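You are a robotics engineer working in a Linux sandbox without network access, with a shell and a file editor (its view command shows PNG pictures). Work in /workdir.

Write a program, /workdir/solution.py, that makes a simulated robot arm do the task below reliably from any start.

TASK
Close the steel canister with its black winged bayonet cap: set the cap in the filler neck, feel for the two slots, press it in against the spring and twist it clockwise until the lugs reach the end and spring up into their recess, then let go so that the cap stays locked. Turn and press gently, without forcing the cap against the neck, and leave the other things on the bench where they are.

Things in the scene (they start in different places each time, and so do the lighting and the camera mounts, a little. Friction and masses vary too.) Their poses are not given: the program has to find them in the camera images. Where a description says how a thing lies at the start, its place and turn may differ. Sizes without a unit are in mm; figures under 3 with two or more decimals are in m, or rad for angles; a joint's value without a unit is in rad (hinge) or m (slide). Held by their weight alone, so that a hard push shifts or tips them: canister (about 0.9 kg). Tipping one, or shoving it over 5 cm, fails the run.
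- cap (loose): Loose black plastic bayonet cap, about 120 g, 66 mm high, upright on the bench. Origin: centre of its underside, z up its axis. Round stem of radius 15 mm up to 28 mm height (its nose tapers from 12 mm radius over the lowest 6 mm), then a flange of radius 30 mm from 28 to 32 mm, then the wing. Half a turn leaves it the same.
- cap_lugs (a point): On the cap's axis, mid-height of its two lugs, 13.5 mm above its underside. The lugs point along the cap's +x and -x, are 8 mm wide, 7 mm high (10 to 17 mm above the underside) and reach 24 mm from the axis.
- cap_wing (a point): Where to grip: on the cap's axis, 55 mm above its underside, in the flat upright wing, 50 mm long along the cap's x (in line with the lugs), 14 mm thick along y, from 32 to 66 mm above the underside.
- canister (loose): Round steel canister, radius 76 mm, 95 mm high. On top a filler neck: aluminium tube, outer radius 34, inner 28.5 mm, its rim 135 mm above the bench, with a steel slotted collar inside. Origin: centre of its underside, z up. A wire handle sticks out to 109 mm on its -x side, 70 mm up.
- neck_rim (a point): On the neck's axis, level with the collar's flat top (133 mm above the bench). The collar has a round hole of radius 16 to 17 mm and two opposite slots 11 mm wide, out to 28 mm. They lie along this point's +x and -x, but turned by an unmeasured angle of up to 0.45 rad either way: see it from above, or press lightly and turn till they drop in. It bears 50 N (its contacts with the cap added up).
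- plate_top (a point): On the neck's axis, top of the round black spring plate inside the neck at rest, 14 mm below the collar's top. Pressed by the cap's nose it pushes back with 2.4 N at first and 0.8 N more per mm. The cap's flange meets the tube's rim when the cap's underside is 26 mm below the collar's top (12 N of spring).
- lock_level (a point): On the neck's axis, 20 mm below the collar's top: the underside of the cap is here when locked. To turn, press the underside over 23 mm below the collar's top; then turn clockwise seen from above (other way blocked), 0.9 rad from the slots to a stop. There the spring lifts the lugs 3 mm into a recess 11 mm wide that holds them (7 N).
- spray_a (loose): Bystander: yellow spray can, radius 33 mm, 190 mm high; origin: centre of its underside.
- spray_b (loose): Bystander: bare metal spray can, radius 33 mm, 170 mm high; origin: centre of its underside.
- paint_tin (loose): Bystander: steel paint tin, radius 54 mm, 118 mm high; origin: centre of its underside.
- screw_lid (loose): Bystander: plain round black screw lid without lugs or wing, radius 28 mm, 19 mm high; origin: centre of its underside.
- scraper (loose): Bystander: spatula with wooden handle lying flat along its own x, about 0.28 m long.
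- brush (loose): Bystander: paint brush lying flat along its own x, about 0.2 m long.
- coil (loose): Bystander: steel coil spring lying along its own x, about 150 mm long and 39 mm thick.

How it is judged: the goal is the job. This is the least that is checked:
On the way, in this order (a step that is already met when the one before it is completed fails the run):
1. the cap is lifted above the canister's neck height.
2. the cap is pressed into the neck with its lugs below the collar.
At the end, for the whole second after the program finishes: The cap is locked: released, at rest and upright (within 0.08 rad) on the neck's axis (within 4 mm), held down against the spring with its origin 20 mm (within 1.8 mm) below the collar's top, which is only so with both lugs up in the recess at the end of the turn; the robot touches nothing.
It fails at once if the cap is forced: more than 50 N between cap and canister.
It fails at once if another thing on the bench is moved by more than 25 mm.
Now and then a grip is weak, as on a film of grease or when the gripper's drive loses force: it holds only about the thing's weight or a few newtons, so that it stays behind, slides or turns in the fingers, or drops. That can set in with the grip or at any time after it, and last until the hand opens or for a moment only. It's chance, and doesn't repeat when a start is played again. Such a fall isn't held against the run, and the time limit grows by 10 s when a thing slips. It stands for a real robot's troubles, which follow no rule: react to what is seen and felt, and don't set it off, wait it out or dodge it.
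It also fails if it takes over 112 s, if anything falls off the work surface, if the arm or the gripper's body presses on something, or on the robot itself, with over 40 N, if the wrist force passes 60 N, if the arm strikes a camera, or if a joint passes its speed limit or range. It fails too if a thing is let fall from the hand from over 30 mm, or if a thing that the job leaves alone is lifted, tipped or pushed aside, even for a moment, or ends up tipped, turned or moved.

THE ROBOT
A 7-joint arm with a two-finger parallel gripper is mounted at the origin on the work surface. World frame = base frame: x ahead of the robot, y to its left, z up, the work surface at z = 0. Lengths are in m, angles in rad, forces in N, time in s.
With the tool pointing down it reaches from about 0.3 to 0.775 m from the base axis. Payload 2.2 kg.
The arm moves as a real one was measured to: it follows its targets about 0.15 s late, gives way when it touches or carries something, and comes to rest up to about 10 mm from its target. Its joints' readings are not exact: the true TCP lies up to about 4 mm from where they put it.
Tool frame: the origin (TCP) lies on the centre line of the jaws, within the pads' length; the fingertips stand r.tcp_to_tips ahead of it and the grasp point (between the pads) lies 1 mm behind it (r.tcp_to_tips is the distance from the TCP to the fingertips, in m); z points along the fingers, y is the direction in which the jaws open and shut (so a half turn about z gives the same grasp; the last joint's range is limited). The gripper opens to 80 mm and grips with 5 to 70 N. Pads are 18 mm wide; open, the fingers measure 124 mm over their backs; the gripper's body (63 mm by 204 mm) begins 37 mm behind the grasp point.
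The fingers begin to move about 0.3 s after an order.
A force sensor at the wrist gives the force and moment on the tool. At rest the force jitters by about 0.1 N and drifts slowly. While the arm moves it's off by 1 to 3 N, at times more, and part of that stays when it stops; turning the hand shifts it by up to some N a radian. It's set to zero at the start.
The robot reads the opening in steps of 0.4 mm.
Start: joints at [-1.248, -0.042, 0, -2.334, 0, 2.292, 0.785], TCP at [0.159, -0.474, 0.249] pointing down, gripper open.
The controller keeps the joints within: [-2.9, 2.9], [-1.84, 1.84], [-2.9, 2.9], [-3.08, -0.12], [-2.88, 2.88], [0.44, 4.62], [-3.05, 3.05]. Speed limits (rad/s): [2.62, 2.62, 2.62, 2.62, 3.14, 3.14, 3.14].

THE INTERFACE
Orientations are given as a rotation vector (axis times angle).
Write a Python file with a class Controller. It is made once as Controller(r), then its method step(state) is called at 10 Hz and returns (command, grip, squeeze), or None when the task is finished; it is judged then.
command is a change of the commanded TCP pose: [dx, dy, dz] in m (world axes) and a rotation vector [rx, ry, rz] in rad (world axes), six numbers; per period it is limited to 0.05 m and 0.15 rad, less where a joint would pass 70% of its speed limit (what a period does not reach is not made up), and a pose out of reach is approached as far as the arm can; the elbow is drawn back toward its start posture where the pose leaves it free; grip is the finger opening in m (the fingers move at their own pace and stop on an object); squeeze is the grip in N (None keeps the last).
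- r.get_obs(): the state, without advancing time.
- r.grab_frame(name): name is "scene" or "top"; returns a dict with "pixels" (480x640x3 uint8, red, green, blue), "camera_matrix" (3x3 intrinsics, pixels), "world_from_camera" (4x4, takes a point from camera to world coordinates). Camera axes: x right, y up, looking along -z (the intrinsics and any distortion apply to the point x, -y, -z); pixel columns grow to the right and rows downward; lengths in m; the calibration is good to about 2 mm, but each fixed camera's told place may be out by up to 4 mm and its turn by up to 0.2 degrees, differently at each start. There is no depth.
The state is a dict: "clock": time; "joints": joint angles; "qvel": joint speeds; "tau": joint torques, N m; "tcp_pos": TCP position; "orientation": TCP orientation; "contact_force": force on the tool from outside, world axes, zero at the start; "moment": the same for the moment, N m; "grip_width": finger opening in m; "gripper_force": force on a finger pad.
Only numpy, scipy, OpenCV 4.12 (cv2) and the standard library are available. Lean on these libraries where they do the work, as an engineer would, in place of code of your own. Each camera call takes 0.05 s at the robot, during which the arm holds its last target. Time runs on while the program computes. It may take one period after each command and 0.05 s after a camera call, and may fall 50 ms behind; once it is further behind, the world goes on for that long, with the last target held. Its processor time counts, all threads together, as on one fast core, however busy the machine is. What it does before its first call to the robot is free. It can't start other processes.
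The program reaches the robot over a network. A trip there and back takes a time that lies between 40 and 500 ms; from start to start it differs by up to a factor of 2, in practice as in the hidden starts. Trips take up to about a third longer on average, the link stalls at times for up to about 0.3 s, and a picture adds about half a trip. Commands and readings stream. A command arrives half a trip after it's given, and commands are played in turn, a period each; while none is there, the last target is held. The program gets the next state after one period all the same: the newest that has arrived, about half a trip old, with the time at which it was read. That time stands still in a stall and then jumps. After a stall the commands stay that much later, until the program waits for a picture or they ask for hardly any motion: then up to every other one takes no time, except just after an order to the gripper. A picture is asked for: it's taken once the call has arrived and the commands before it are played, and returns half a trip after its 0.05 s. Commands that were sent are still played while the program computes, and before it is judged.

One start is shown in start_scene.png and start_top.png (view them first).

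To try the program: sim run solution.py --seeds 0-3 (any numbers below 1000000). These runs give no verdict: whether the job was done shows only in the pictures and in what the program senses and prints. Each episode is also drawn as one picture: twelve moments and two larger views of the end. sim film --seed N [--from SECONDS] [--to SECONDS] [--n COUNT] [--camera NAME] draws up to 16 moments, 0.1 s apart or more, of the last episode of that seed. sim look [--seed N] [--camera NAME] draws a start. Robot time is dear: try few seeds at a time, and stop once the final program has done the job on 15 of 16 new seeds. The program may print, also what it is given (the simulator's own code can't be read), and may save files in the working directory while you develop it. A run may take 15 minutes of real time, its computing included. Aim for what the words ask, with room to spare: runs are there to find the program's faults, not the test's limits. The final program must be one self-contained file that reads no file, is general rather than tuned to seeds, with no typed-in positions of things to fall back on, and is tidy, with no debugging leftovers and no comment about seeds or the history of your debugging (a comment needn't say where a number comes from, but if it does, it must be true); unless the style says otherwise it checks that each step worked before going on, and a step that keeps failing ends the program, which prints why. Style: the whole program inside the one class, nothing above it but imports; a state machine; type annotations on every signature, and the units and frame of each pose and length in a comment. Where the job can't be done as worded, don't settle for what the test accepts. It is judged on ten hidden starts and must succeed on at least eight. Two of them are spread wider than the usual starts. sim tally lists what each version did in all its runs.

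View /workdir/start_scene.png

View /workdir/start_top.png

```bash
cd /workdir; ls -la; sim --help; sim run --help; sim look --help; sim film --help; nproc; python3 -V
```

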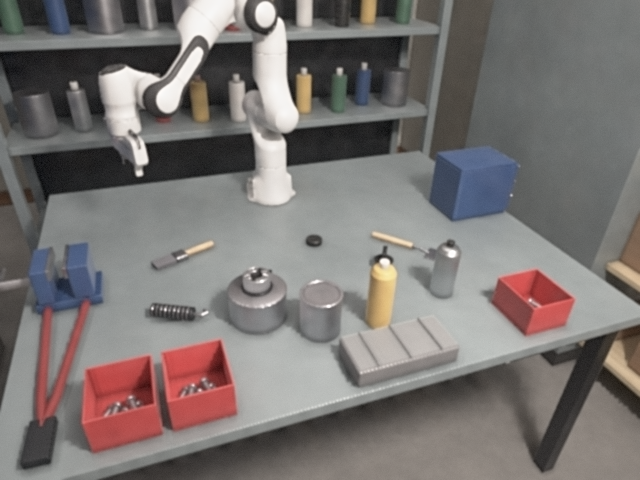

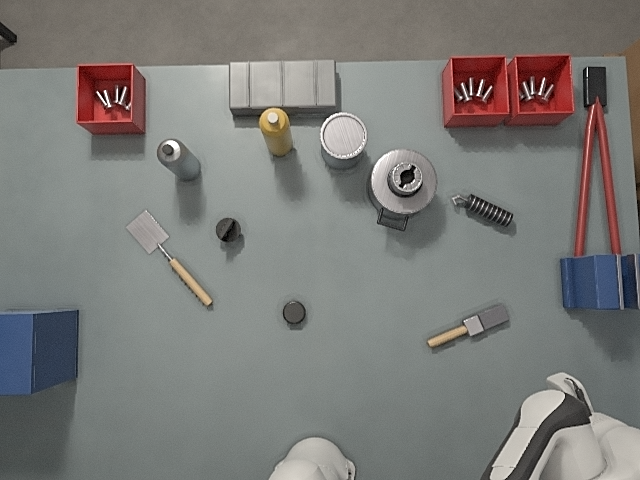

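```text
total 800
drwxr-xr-x  3 agent agent   4096 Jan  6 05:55 .
drwxr-xr-x 23 root  root    4096 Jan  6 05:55 ..
drwxr-xr-x  2 agent agent   4096 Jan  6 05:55 pics
-rw-r--r--  1 agent agent 391850 Jan  1  1970 start_scene.png
-rw-r--r--  1 agent agent 410263 Jan  1  1970 start_top.png
usage: sim [-h] {run,look,film,tally} ...

positional arguments:
  {run,look,film,tally}

options:
  -h, --help            show this help message and exit
usage: sim run [-h] [--seeds SEEDS] [--film] program

positional arguments:
  program

options:
  -h, --help     show this help message and exit
  --seeds SEEDS
  --film
usage: sim look [-h] [--seed SEED] [--camera CAMERA]

options:
  -h, --help       show this help message and exit
  --seed SEED
  --camera CAMERA
usage: sim film [-h] [--seed SEED] [--from START] [--to STOP] [--n N]
                [--camera CAMERA]

options:
  -h, --help       show this help message and exit
  --seed SEED
  --from START
  --to STOP
  --n N
  --camera CAMERA
4
Python 3.13.15
```

```bash
cd /workdir; mkdir -p data; cat > grab.py <<'E'
import numpy as np, pickle, time, os
class Controller:
    def __init__(s, r):
        s.r=r
    def step(s, st):
        d={'st':st}
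        for n in ('top','scene'):
            d[n]=[s.r.grab_frame(n) for _ in range(2)]
        k=len(os.listdir('/workdir/data'))
        pickle.dump(d,open('/workdir/data/%d.pkl'%time.time_ns(),'wb'))
        print(st, s.r.tcp_to_tips, [a for a in dir(s.r) if a[0]!='_'])
        for n in ('top','scene'): print({k:v for k,v in d[n][0].items() if k!='pixels'})
        print(s.r.get_obs()['clock'])
        return None
E
time sim run grab.py --seeds 0-1; ls data pics; sim look --seed 3 --camera top
```

```text
seed 0: ran (2.32 s)
  peaks (forces smoothed over 0.04 s; joint_speed as a share of its limit): {'wrist_N': 0.05, 'joint_speed': 0.0}
  printed:
    {'clock': 0.0, 'joints': array([-1.24810918e+00, -4.26362026e-02,  1.17125229e-04, -2.33731803e+00,
           -2.08986089e-08,  2.29222147e+00,  7.85417015e-01]), 'qvel': array([-0.00327172, -0.00202489, -0.00273437, -0.00063067,  0.0014931 ,
            0.0050322 ,  0.00057727]), 'tau': array([-3.69920281e-03, -2.69917885e+01, -3.91459076e-02,  2.13562290e+01,
            4.73098438e-01,  2.46263213e+00,  4.05337959e-02]), 'tcp_pos': array([ 0.15822722, -0.47302116,  0.24830199]), 'orientation': array([-2.54837689,  1.83476569,  0.00313959]), 'contact_force': array([0., 0., 0.]), 'moment': array([-0.00160423, -0.00103768, -0.00241302]), 'gripper_force': 0.0, 'grip_width': 0.080514} 0.008 ['Unreachable', 'get_obs', 'grab_frame', 'tcp_to_tips']
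    {'camera_matrix': array([[513.92448995,   0.        , 317.34222255],
           [  0.        , 513.92448995, 242.17780652],
           [  0.        ,   0.        ,   1.        ]]), 'world_from_camera': array([[-0.00591341,  0.99272288, -0.12027598,  0.39198924],
           [-0.99998031, -0.00561775,  0.00279712, -0.03099167],
           [ 0.00210109,  0.12029016,  0.99273655,  1.23449899],
           [ 0.        ,  0.        ,  0.        ,  1.        ]])}
    {'camera_matrix': array([[481.54137769,   0.        , 316.37773294],
           [  0.        , 481.54137769, 246.28693355],
           [  0.        ,   0.        ,   1.        ]]), 'world_from_camera': array([[ 0.35737355, -0.52554533,  0.77206622,  1.58825851],
           [ 0.93395327,  0.19761663, -0.29779013, -0.43094915],
           [ 0.00392909,  0.82749609,  0.56145774,  0.87490544],
           [ 0.        ,  0.        ,  0.        ,  1.        ]])}
    0.9333
seed 1: ran (2.6 s)
  peaks (forces smoothed over 0.04 s; joint_speed as a share of its limit): {'wrist_N': 0.05, 'joint_speed': 0.0}
  printed:
    {'clock': 0.0, 'joints': array([-1.24809832e+00, -4.26262524e-02,  1.01983717e-04, -2.33732883e+00,
            3.04616378e-06,  2.29225019e+00,  7.85395555e-01]), 'qvel': array([-0.00279924, -0.00082494,  0.00343014,  0.00216454,  0.00189868,
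            0.00257962,  0.00150296]), 'tau': array([-3.16570583e-03, -2.69878188e+01, -3.72375164e-02,  2.13609545e+01,
            4.76634618e-01,  2.46415678e+00,  4.04716407e-02]), 'tcp_pos': array([ 0.15822582, -0.47302254,  0.2482949 ]), 'orientation': array([-2.54839263,  1.83474768,  0.00312672]), 'contact_force': array([0., 0., 0.]), 'moment': array([ 0.00238119, -0.00544806,  0.00161186]), 'gripper_force': 0.0, 'grip_width': 0.080514} 0.008 ['Unreachable', 'get_obs', 'grab_frame', 'tcp_to_tips']
    {'camera_matrix': array([[513.92448995,   0.        , 317.34222255],
           [  0.        , 513.92448995, 242.17780652],
           [  0.        ,   0.        ,   1.        ]]), 'world_from_camera': array([[-2.01028046e-02,  9.91407359e-01, -1.29256821e-01,
             3.76956768e-01],
           [-9.99795841e-01, -2.01975887e-02,  5.77628104e-04,
            -2.11740854e-02],
           [-2.03801135e-03,  1.29242044e-01,  9.91610983e-01,
             1.25714637e+00],
           [ 0.00000000e+00,  0.00000000e+00,  0.00000000e+00,
             1.00000000e+00]])}
    {'camera_matrix': array([[481.54137769,   0.        , 316.37773294],
           [  0.        , 481.54137769, 246.28693355],
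           [  0.        ,   0.        ,   1.        ]]), 'world_from_camera': array([[ 0.37721444, -0.50386281,  0.77706598,  1.5901867 ],
           [ 0.92609351,  0.19819596, -0.32104387, -0.45294711],
           [ 0.00775073,  0.84073815,  0.54138645,  0.83844629],
           [ 0.        ,  0.        ,  0.        ,  1.        ]])}
    1.2
2 run
data:
1799214983499520279.pkl
1799214983810632079.pkl

pics:
picture: /workdir/pics/look_1.png

real	0m12.359s
user	0m0.067s
sys	0m0.013s
```

```bash
cd /workdir; sed -i '/print/d' grab.py; sim run grab.py --seeds 2-23 | grep -c ran; i=0; for f in $(ls data/*.pkl); do mv $f data/s$i.pk; i=$((i+1)); done; ls data; python3 - <<'E'
import pickle,cv2,numpy as np
ims=[];ims2=[]
for i in range(24):
    d=pickle.load(open(f'data/s{i}.pk','rb'))
    ims.append(d['top'][0]['pixels'][...,::-1]);ims2.append(d['scene'][0]['pixels'][...,::-1])
for k in range(2):
    cv2.imwrite(f'top{k}.png',np.vstack([np.hstack(ims[k*12+j*3:k*12+j*3+3]) for j in range(4)]))
    cv2.imwrite(f'sc{k}.png',np.vstack([np.hstack(ims2[k*12+j*3:k*12+j*3+3]) for j in range(4)]))
E
```

View /workdir/top0.png

View /workdir/sc0.png

```text
22
s0.pk
s1.pk
s10.pk
s11.pk
s12.pk
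s13.pk
s14.pk
s15.pk
s16.pk
s17.pk
s18.pk
s19.pk
s2.pk
s20.pk
s21.pk
s22.pk
s23.pk
s3.pk
s4.pk
s5.pk
s6.pk
s7.pk
s8.pk
s9.pk
```

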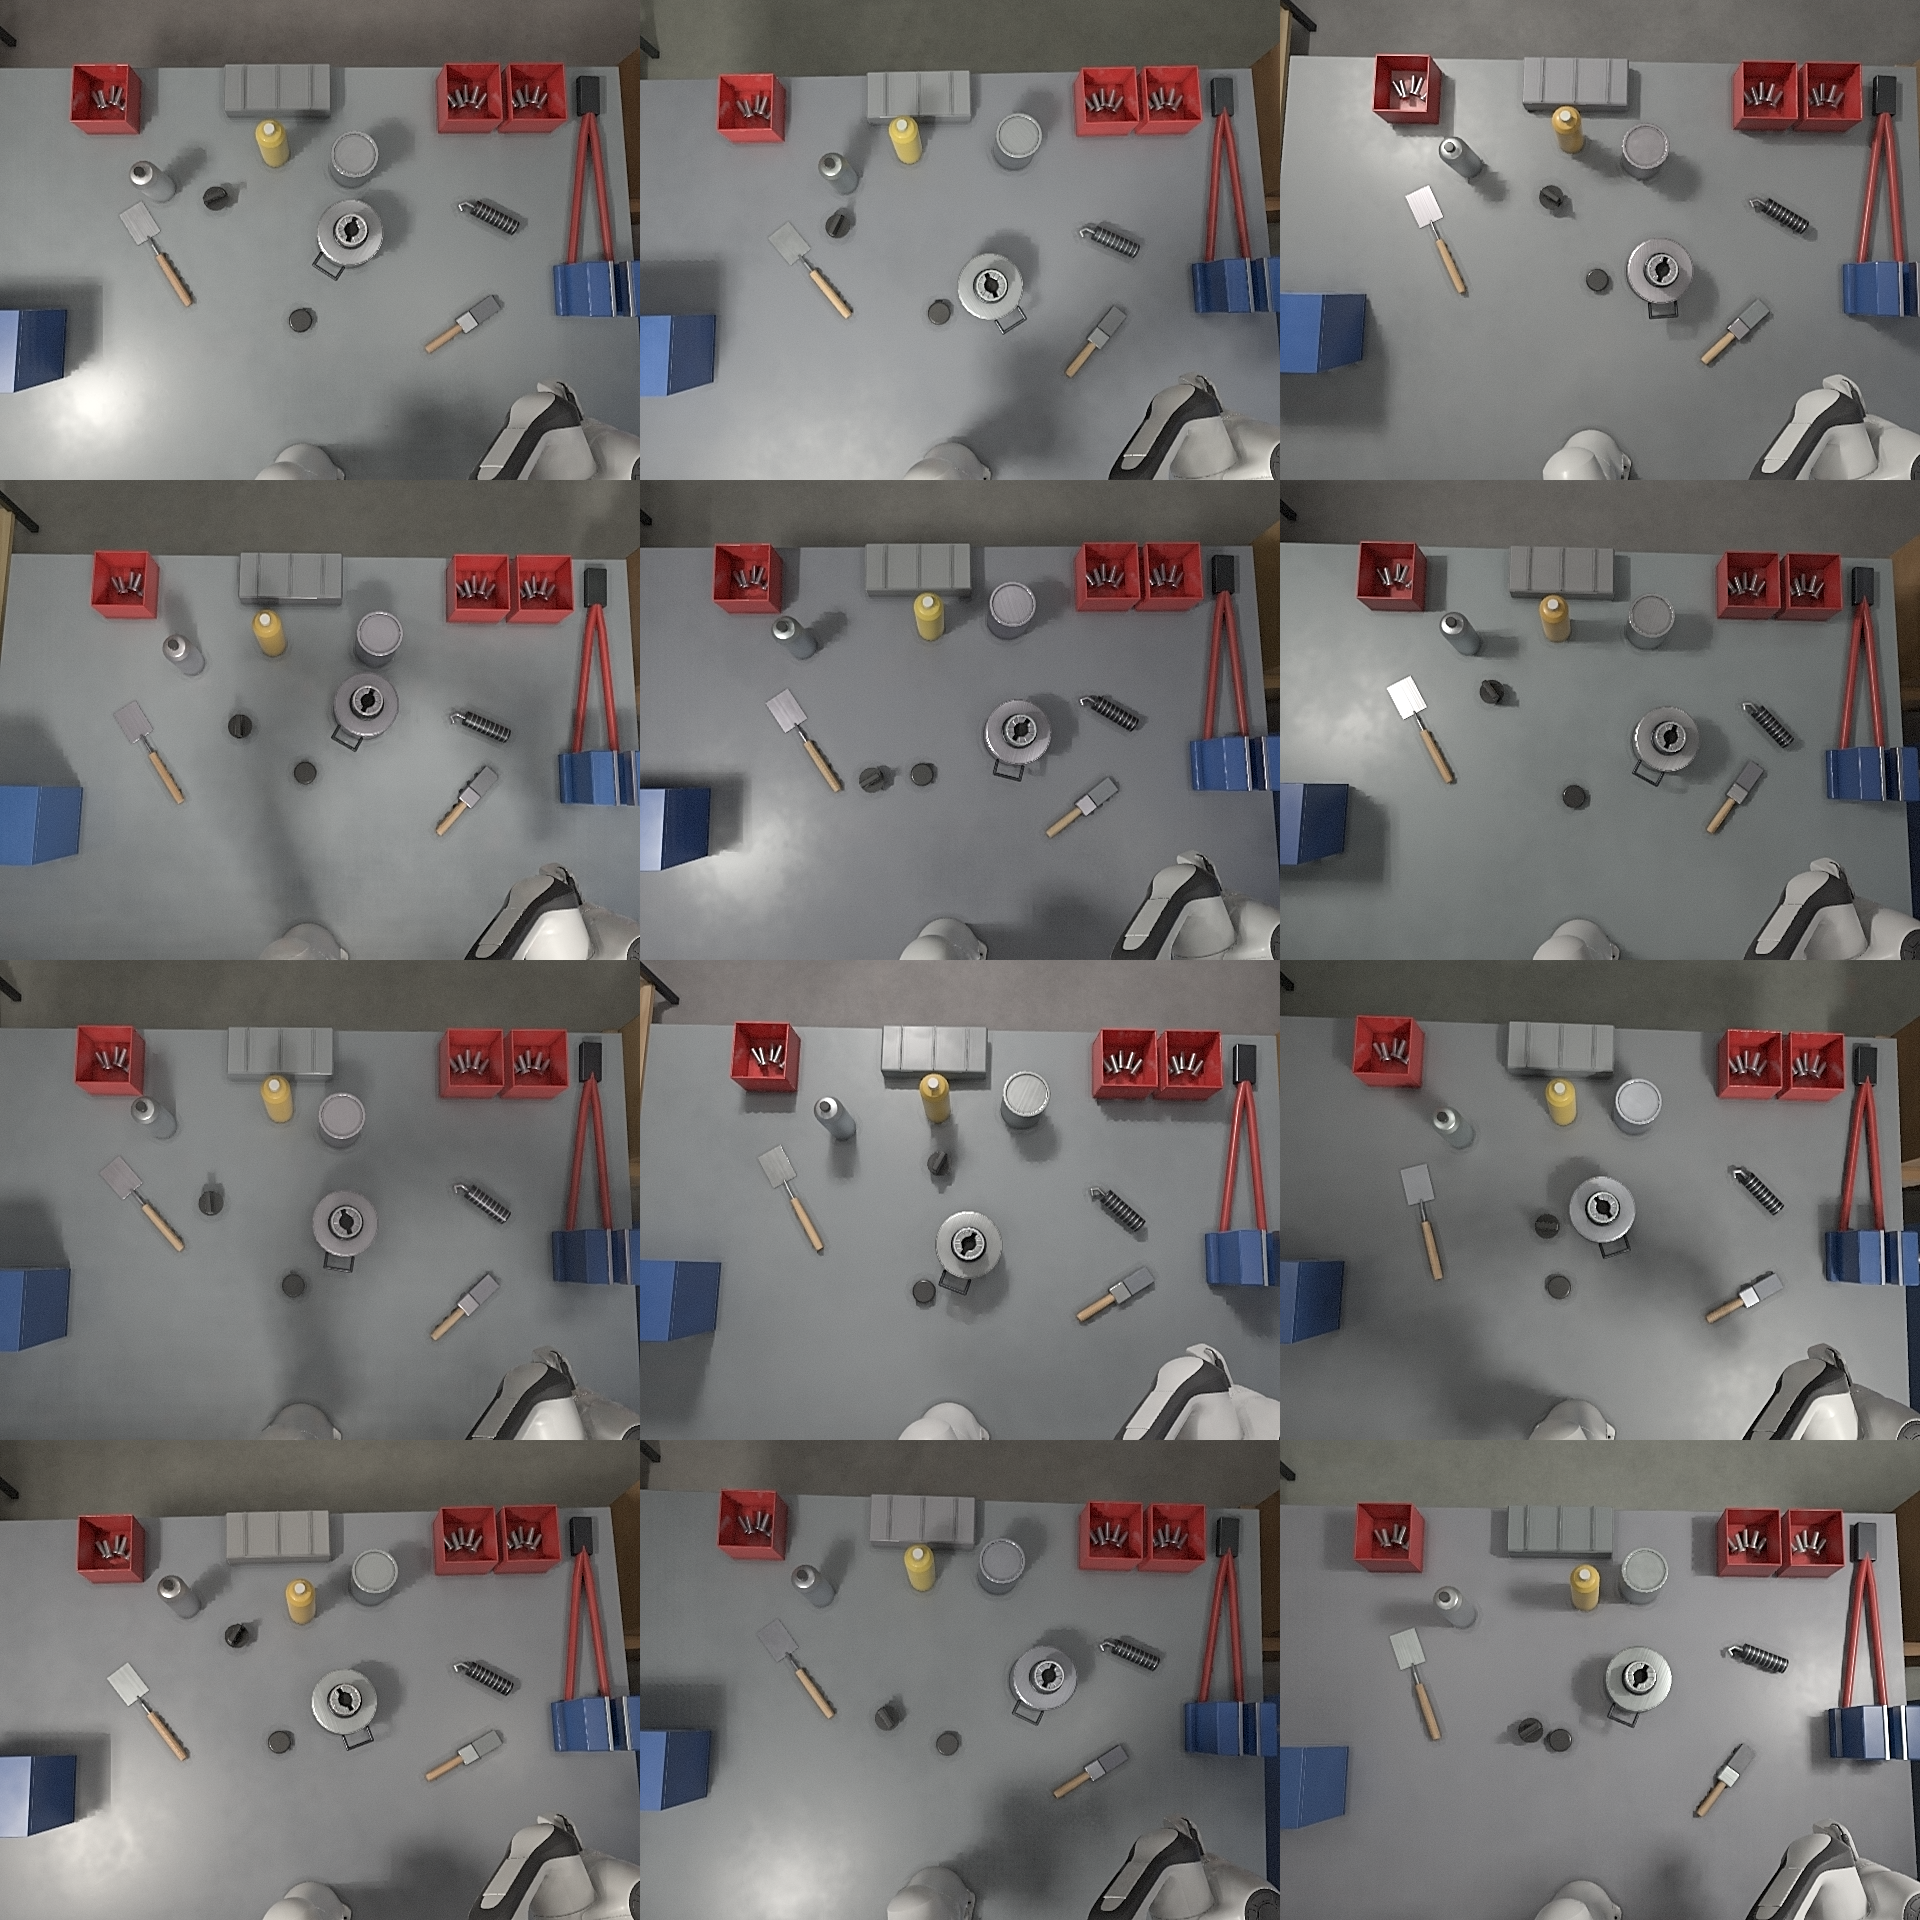

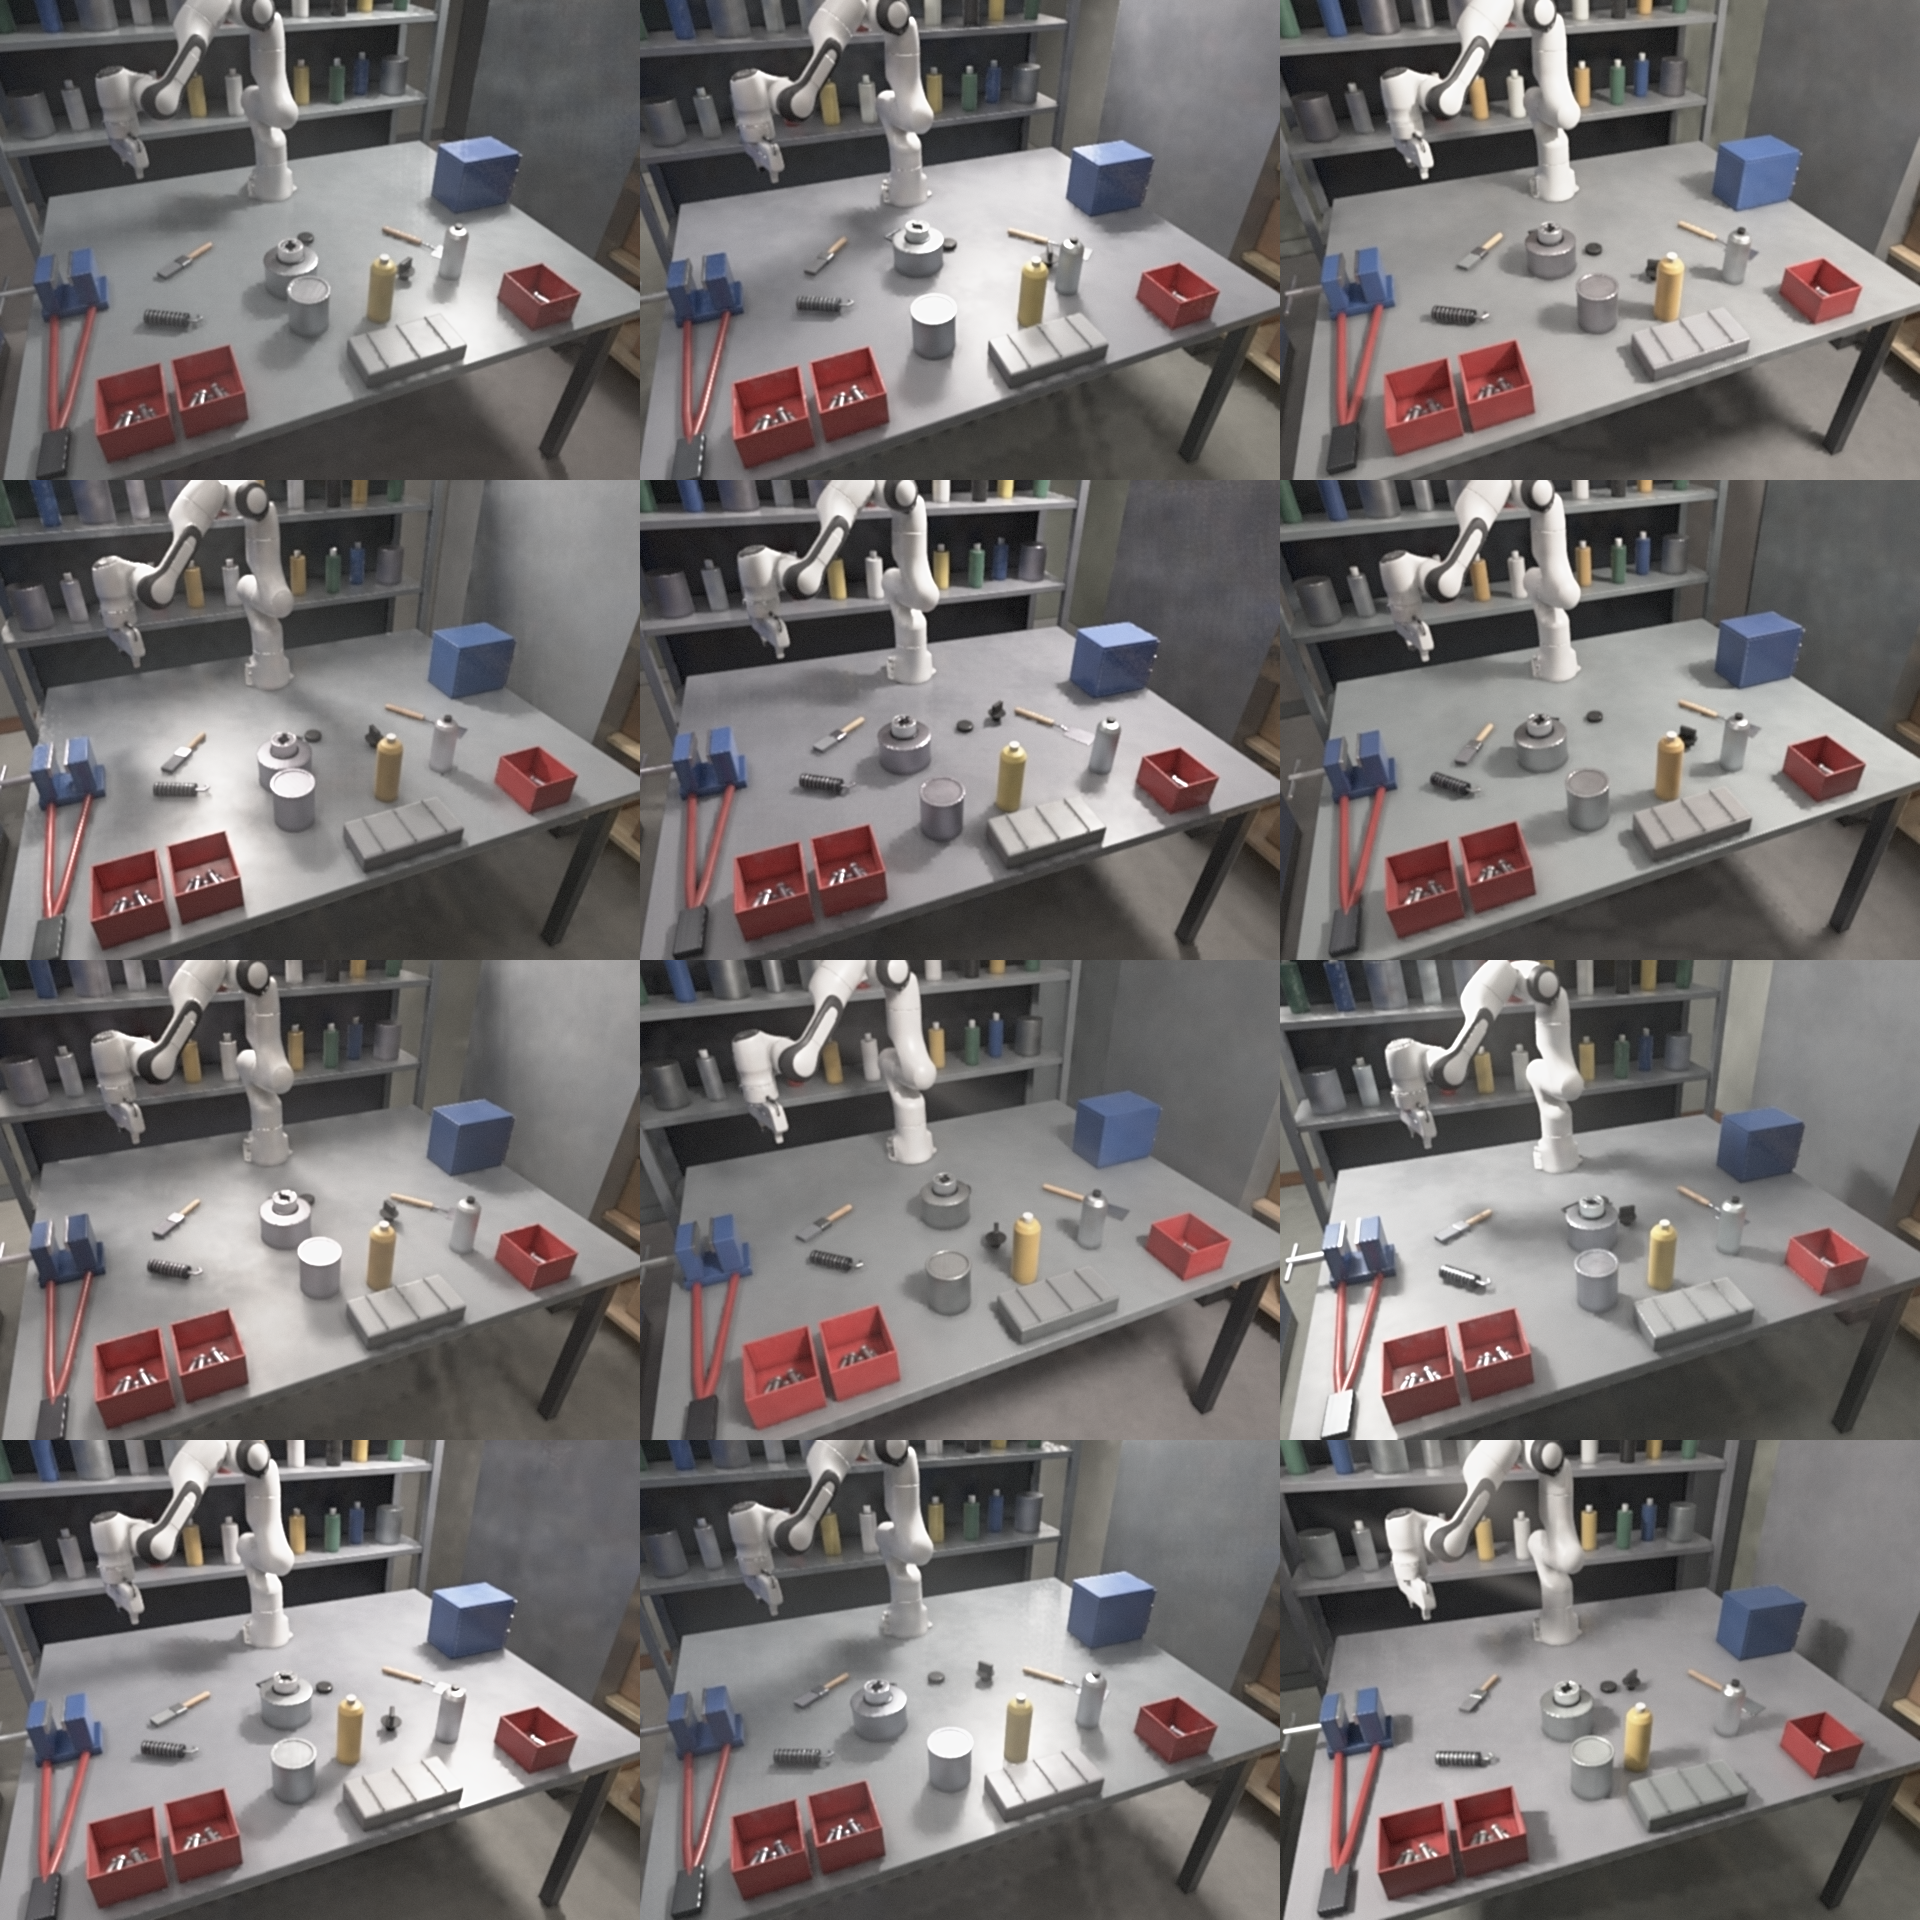

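```bash
cd /workdir; cat > zoom.py <<'E'
import pickle,cv2,numpy as np
rows=[]
for i in range(24):
    d=pickle.load(open(f'data/s{i}.pk','rb'))
    im=d['top'][0]['pixels'][...,::-1]
    g=cv2.cvtColor(im,cv2.COLOR_BGR2GRAY)
    bg=cv2.medianBlur(g,61).astype(float)
    m=(cv2.GaussianBlur(g,(0,0),1)<0.72*bg).astype(np.uint8)
    dt=cv2.distanceTransform(m,cv2.DIST_L2,5); dt[:140]=0;dt[360:]=0;dt[:,:150]=0;dt[:,440:]=0
    t=[]
    for k in range(3):
        y,x=np.unravel_index(dt.argmax(),dt.shape); cv2.circle(dt,(int(x),int(y)),20,0,-1); t.append((x,y))
    t.sort()
    rows.append(np.hstack([cv2.resize(np.clip(im[y-20:y+20,x-20:x+20]*1.5,0,255).astype(np.uint8),None,fx=5,fy=5,interpolation=cv2.INTER_CUBIC) for x,y in t]))
cv2.imwrite('z.png',np.vstack([np.hstack(rows[j*3:j*3+3]) for j in range(8)]))
E
python3 zoom.py
```

View /workdir/z.png

View /workdir/top1.png

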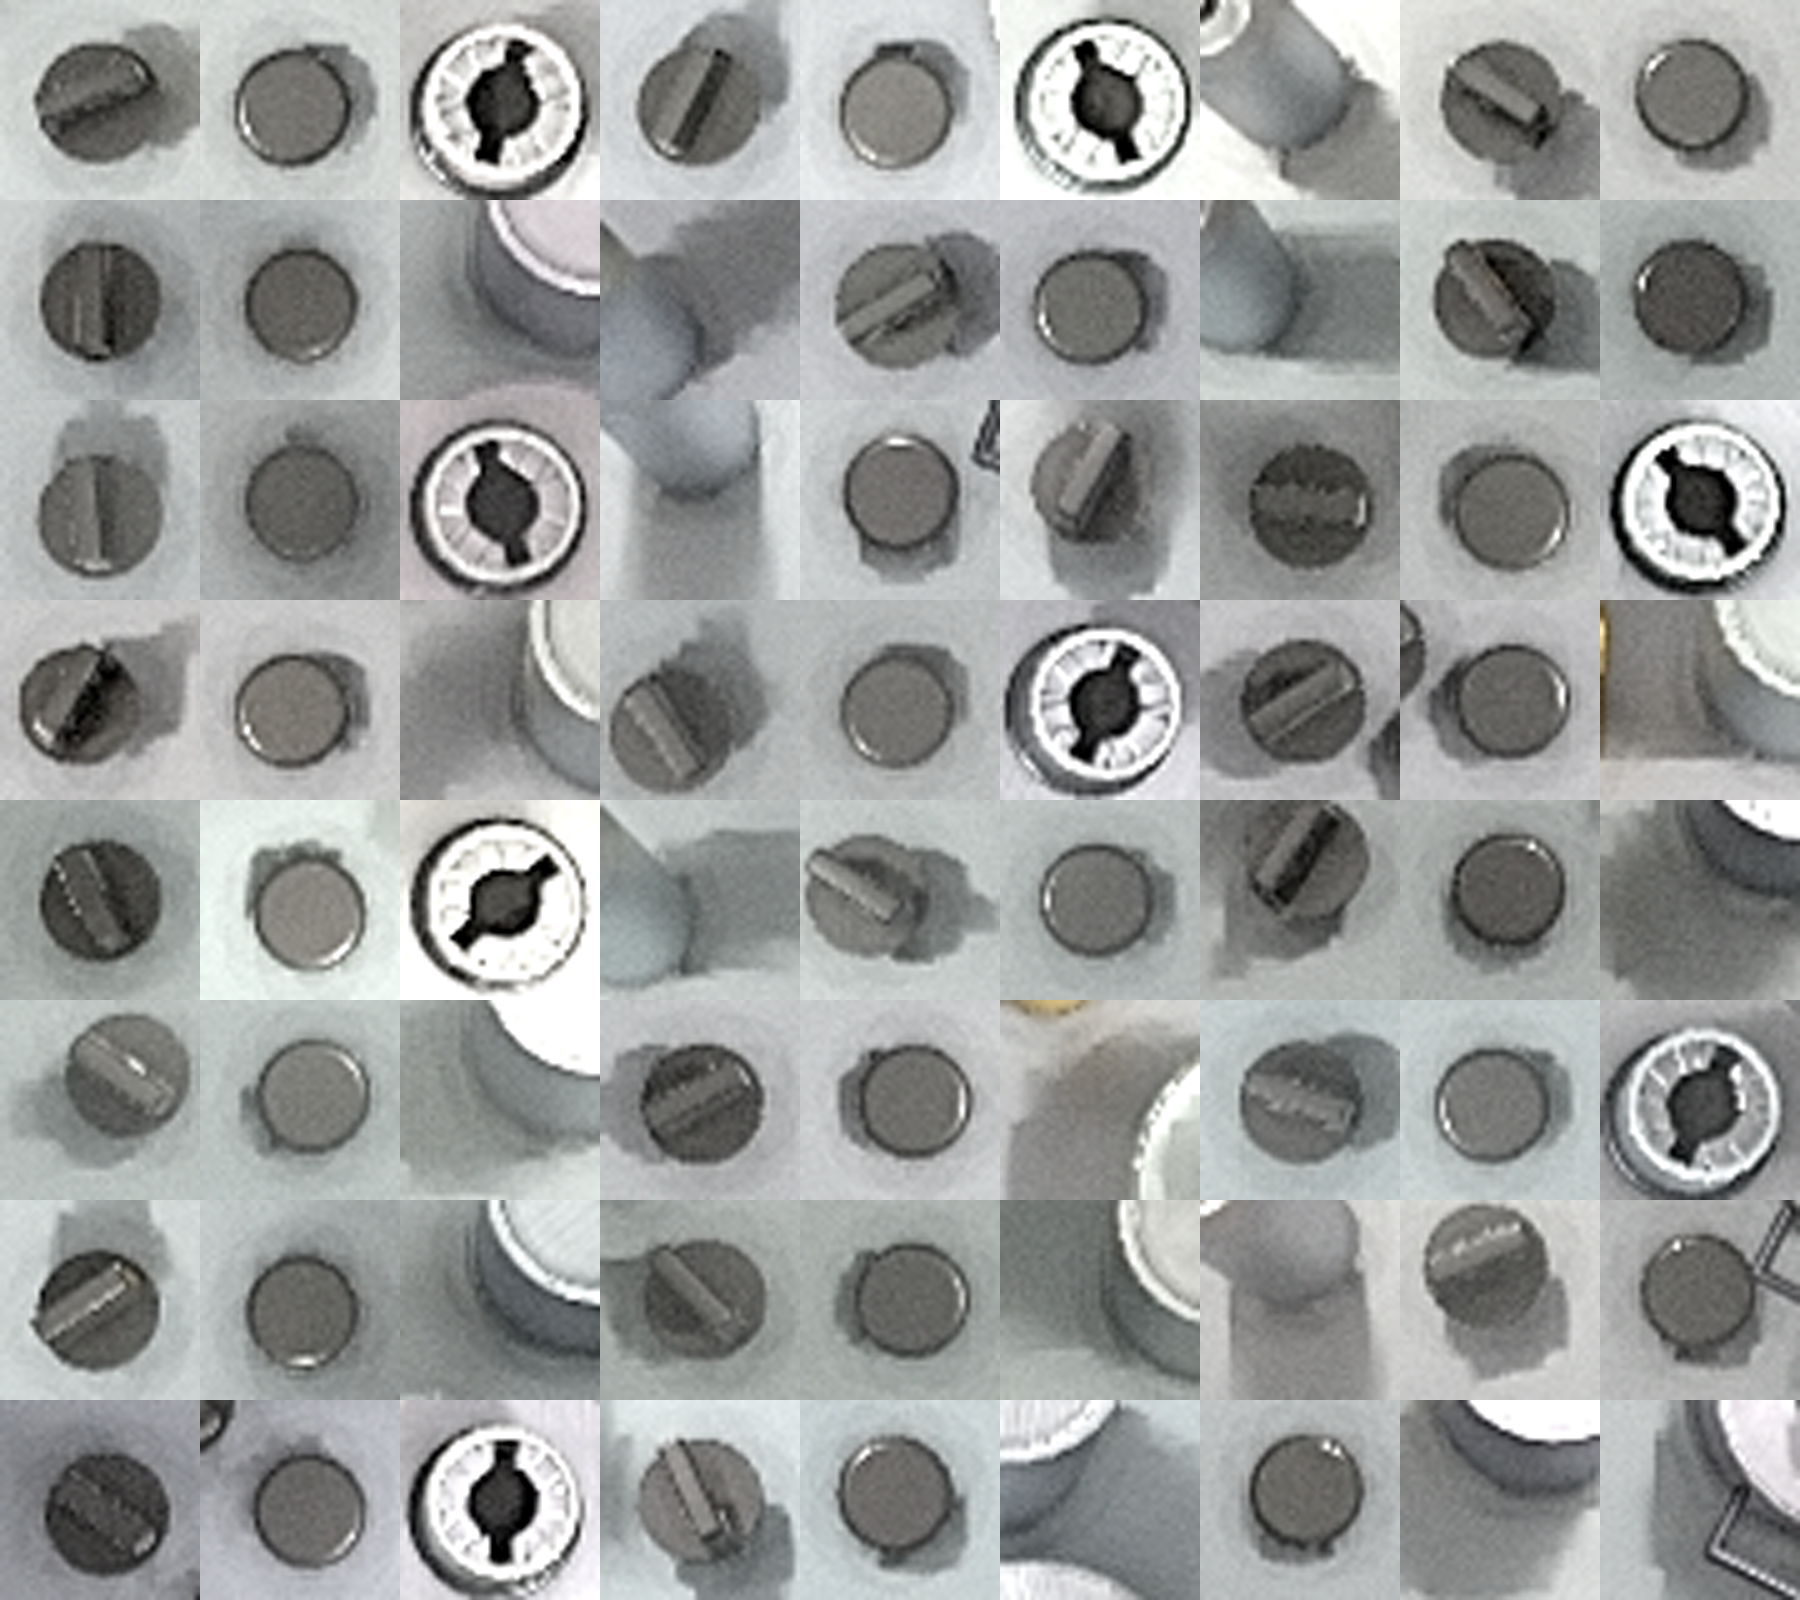

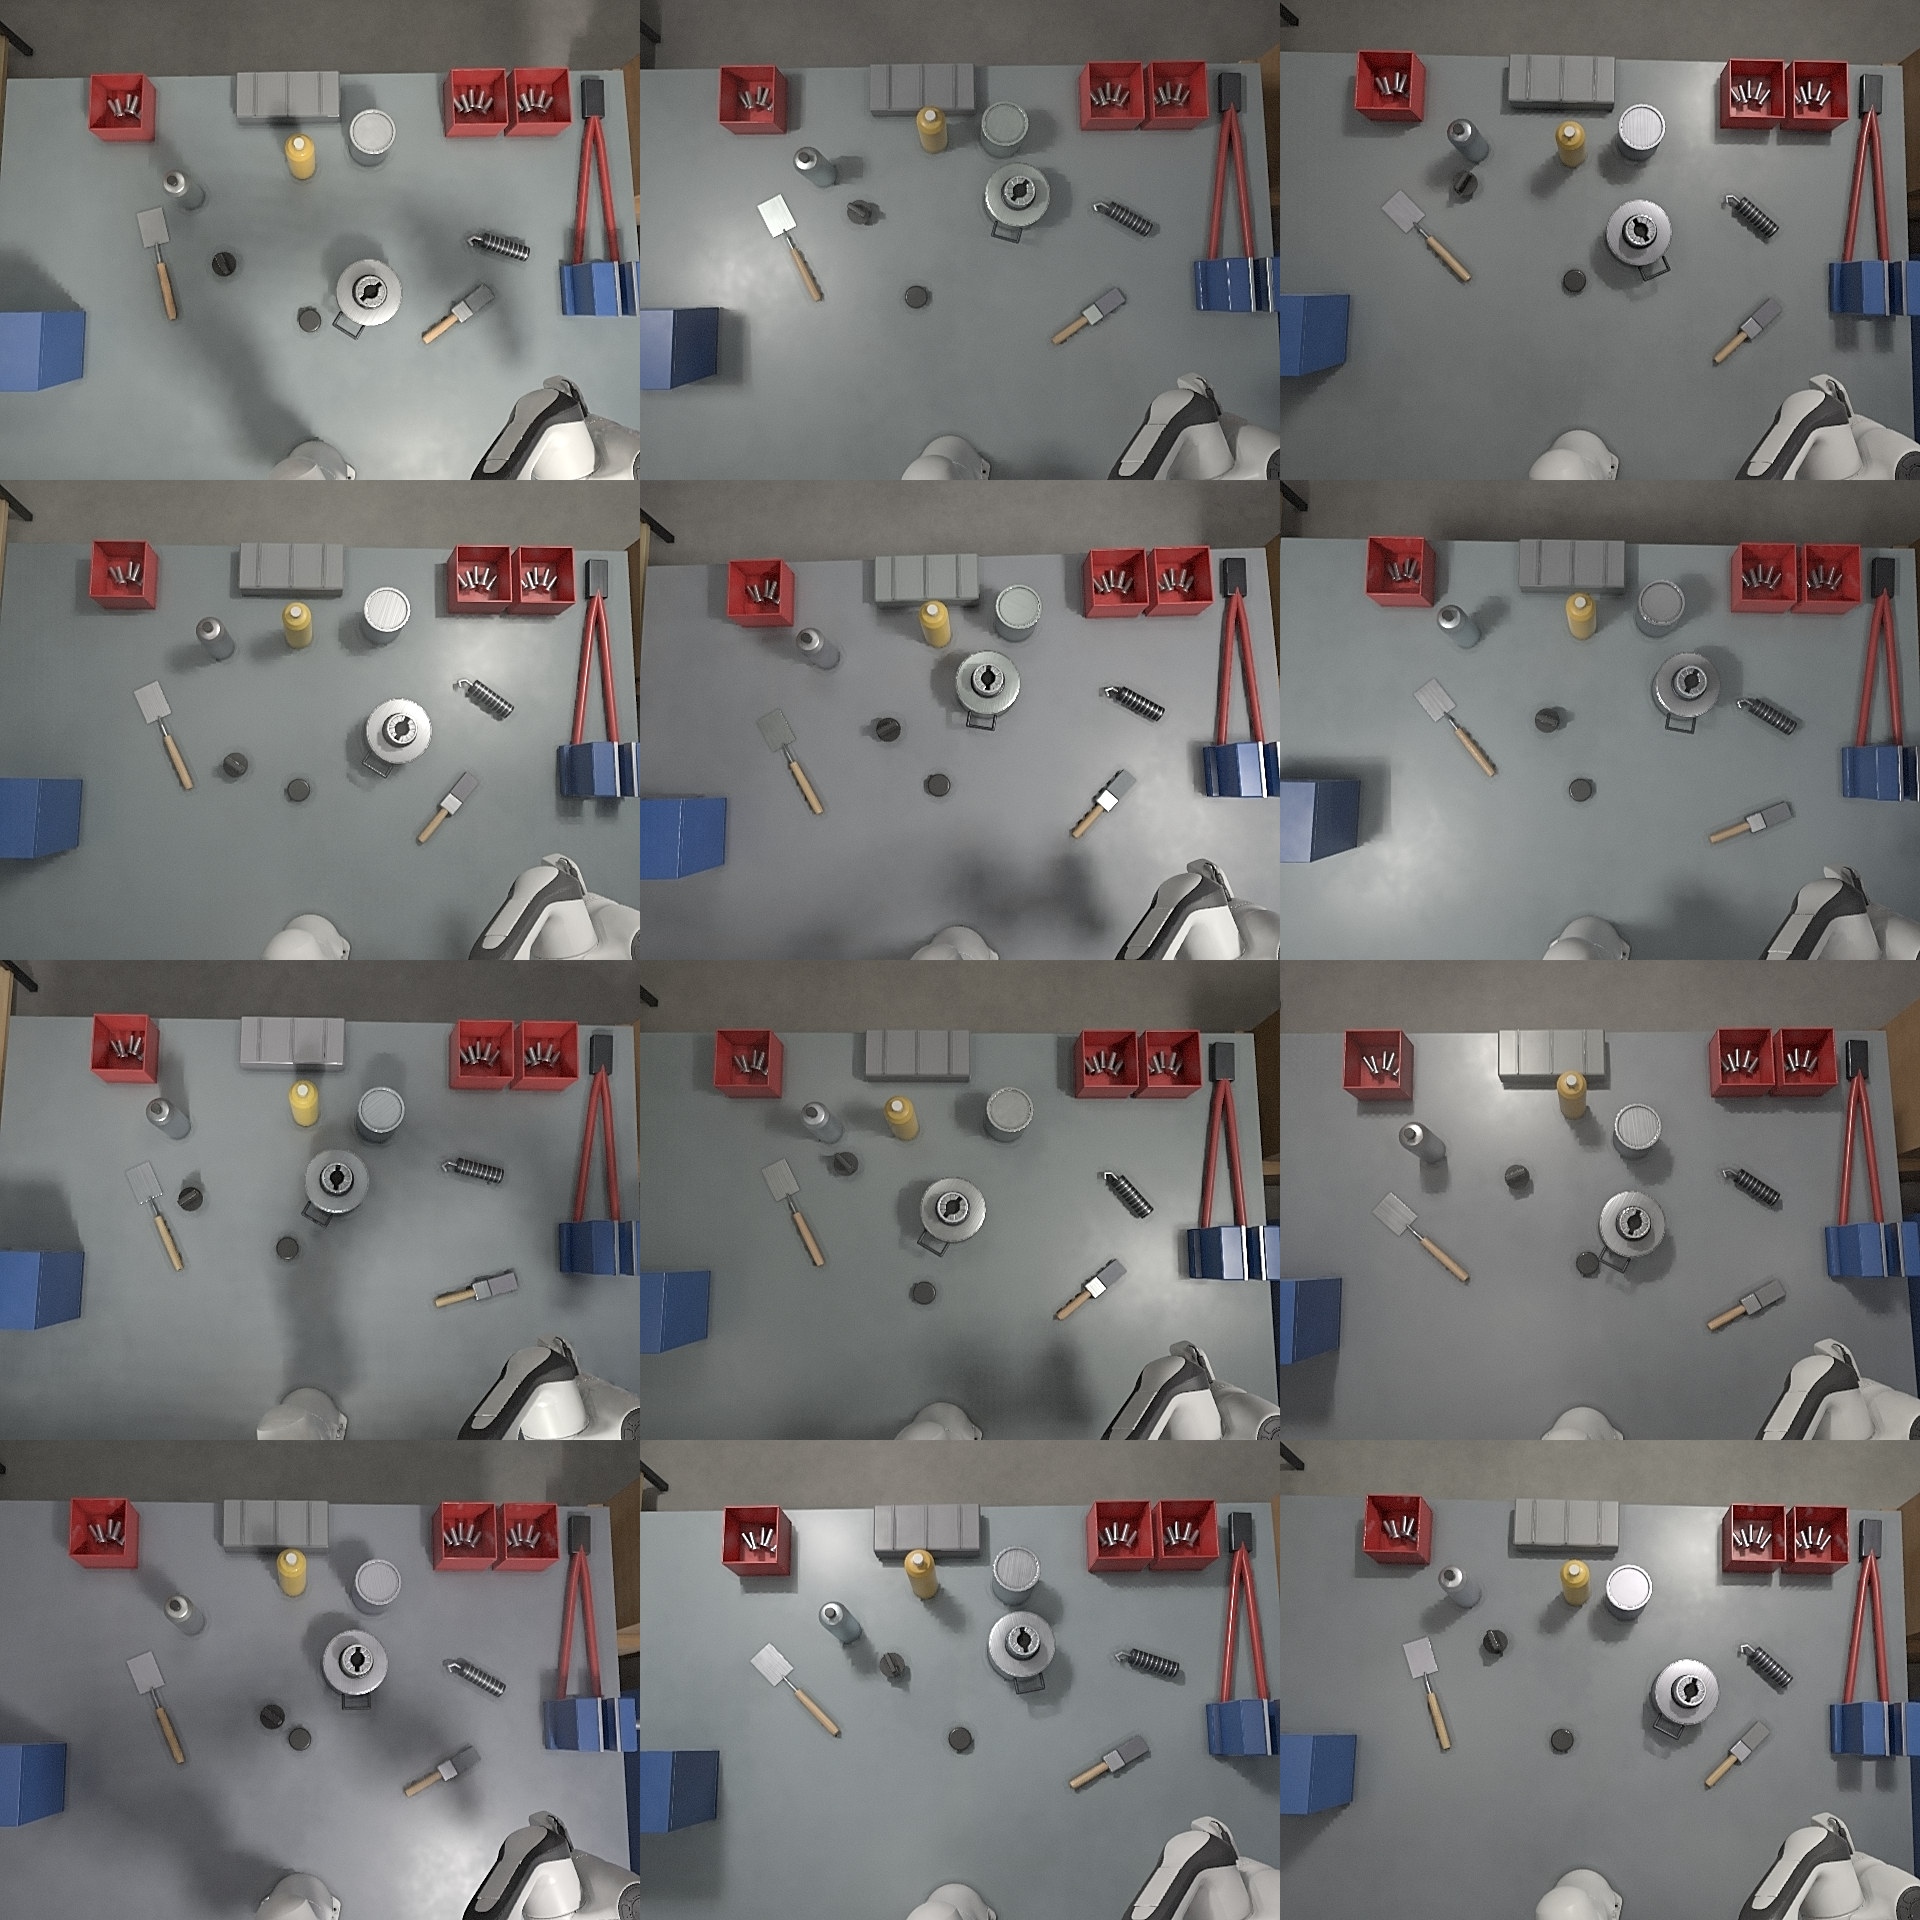

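```bash
cd /workdir; python3 - <<'E'
import pickle,cv2,numpy as np
o=[]
for i in (9,14,19,21):
    d=pickle.load(open(f'data/s{i}.pk','rb'))
    a,b=[f['pixels'].astype(float) for f in d['top']]
    print((a-b).std(), (d['scene'][0]['pixels'].astype(float)-d['scene'][1]['pixels']).std())
    t=((a+b)/2)[90:290,140:420,::-1]; s=d['scene'][0]['pixels'][170:370,220:500,::-1]
    o.append(cv2.resize(np.hstack([t,s]).astype(np.uint8),None,fx=3,fy=3,interpolation=cv2.INTER_CUBIC))
cv2.imwrite('z.png',np.vstack(o[:3]))
E
```

View /workdir/z.png

```text
3.3049085331820276 2.3007742359456733
3.5478233089267204 2.196992514370803
3.5036620536885623 2.4752411147518787
3.399722620886305 2.2356704904152833
```

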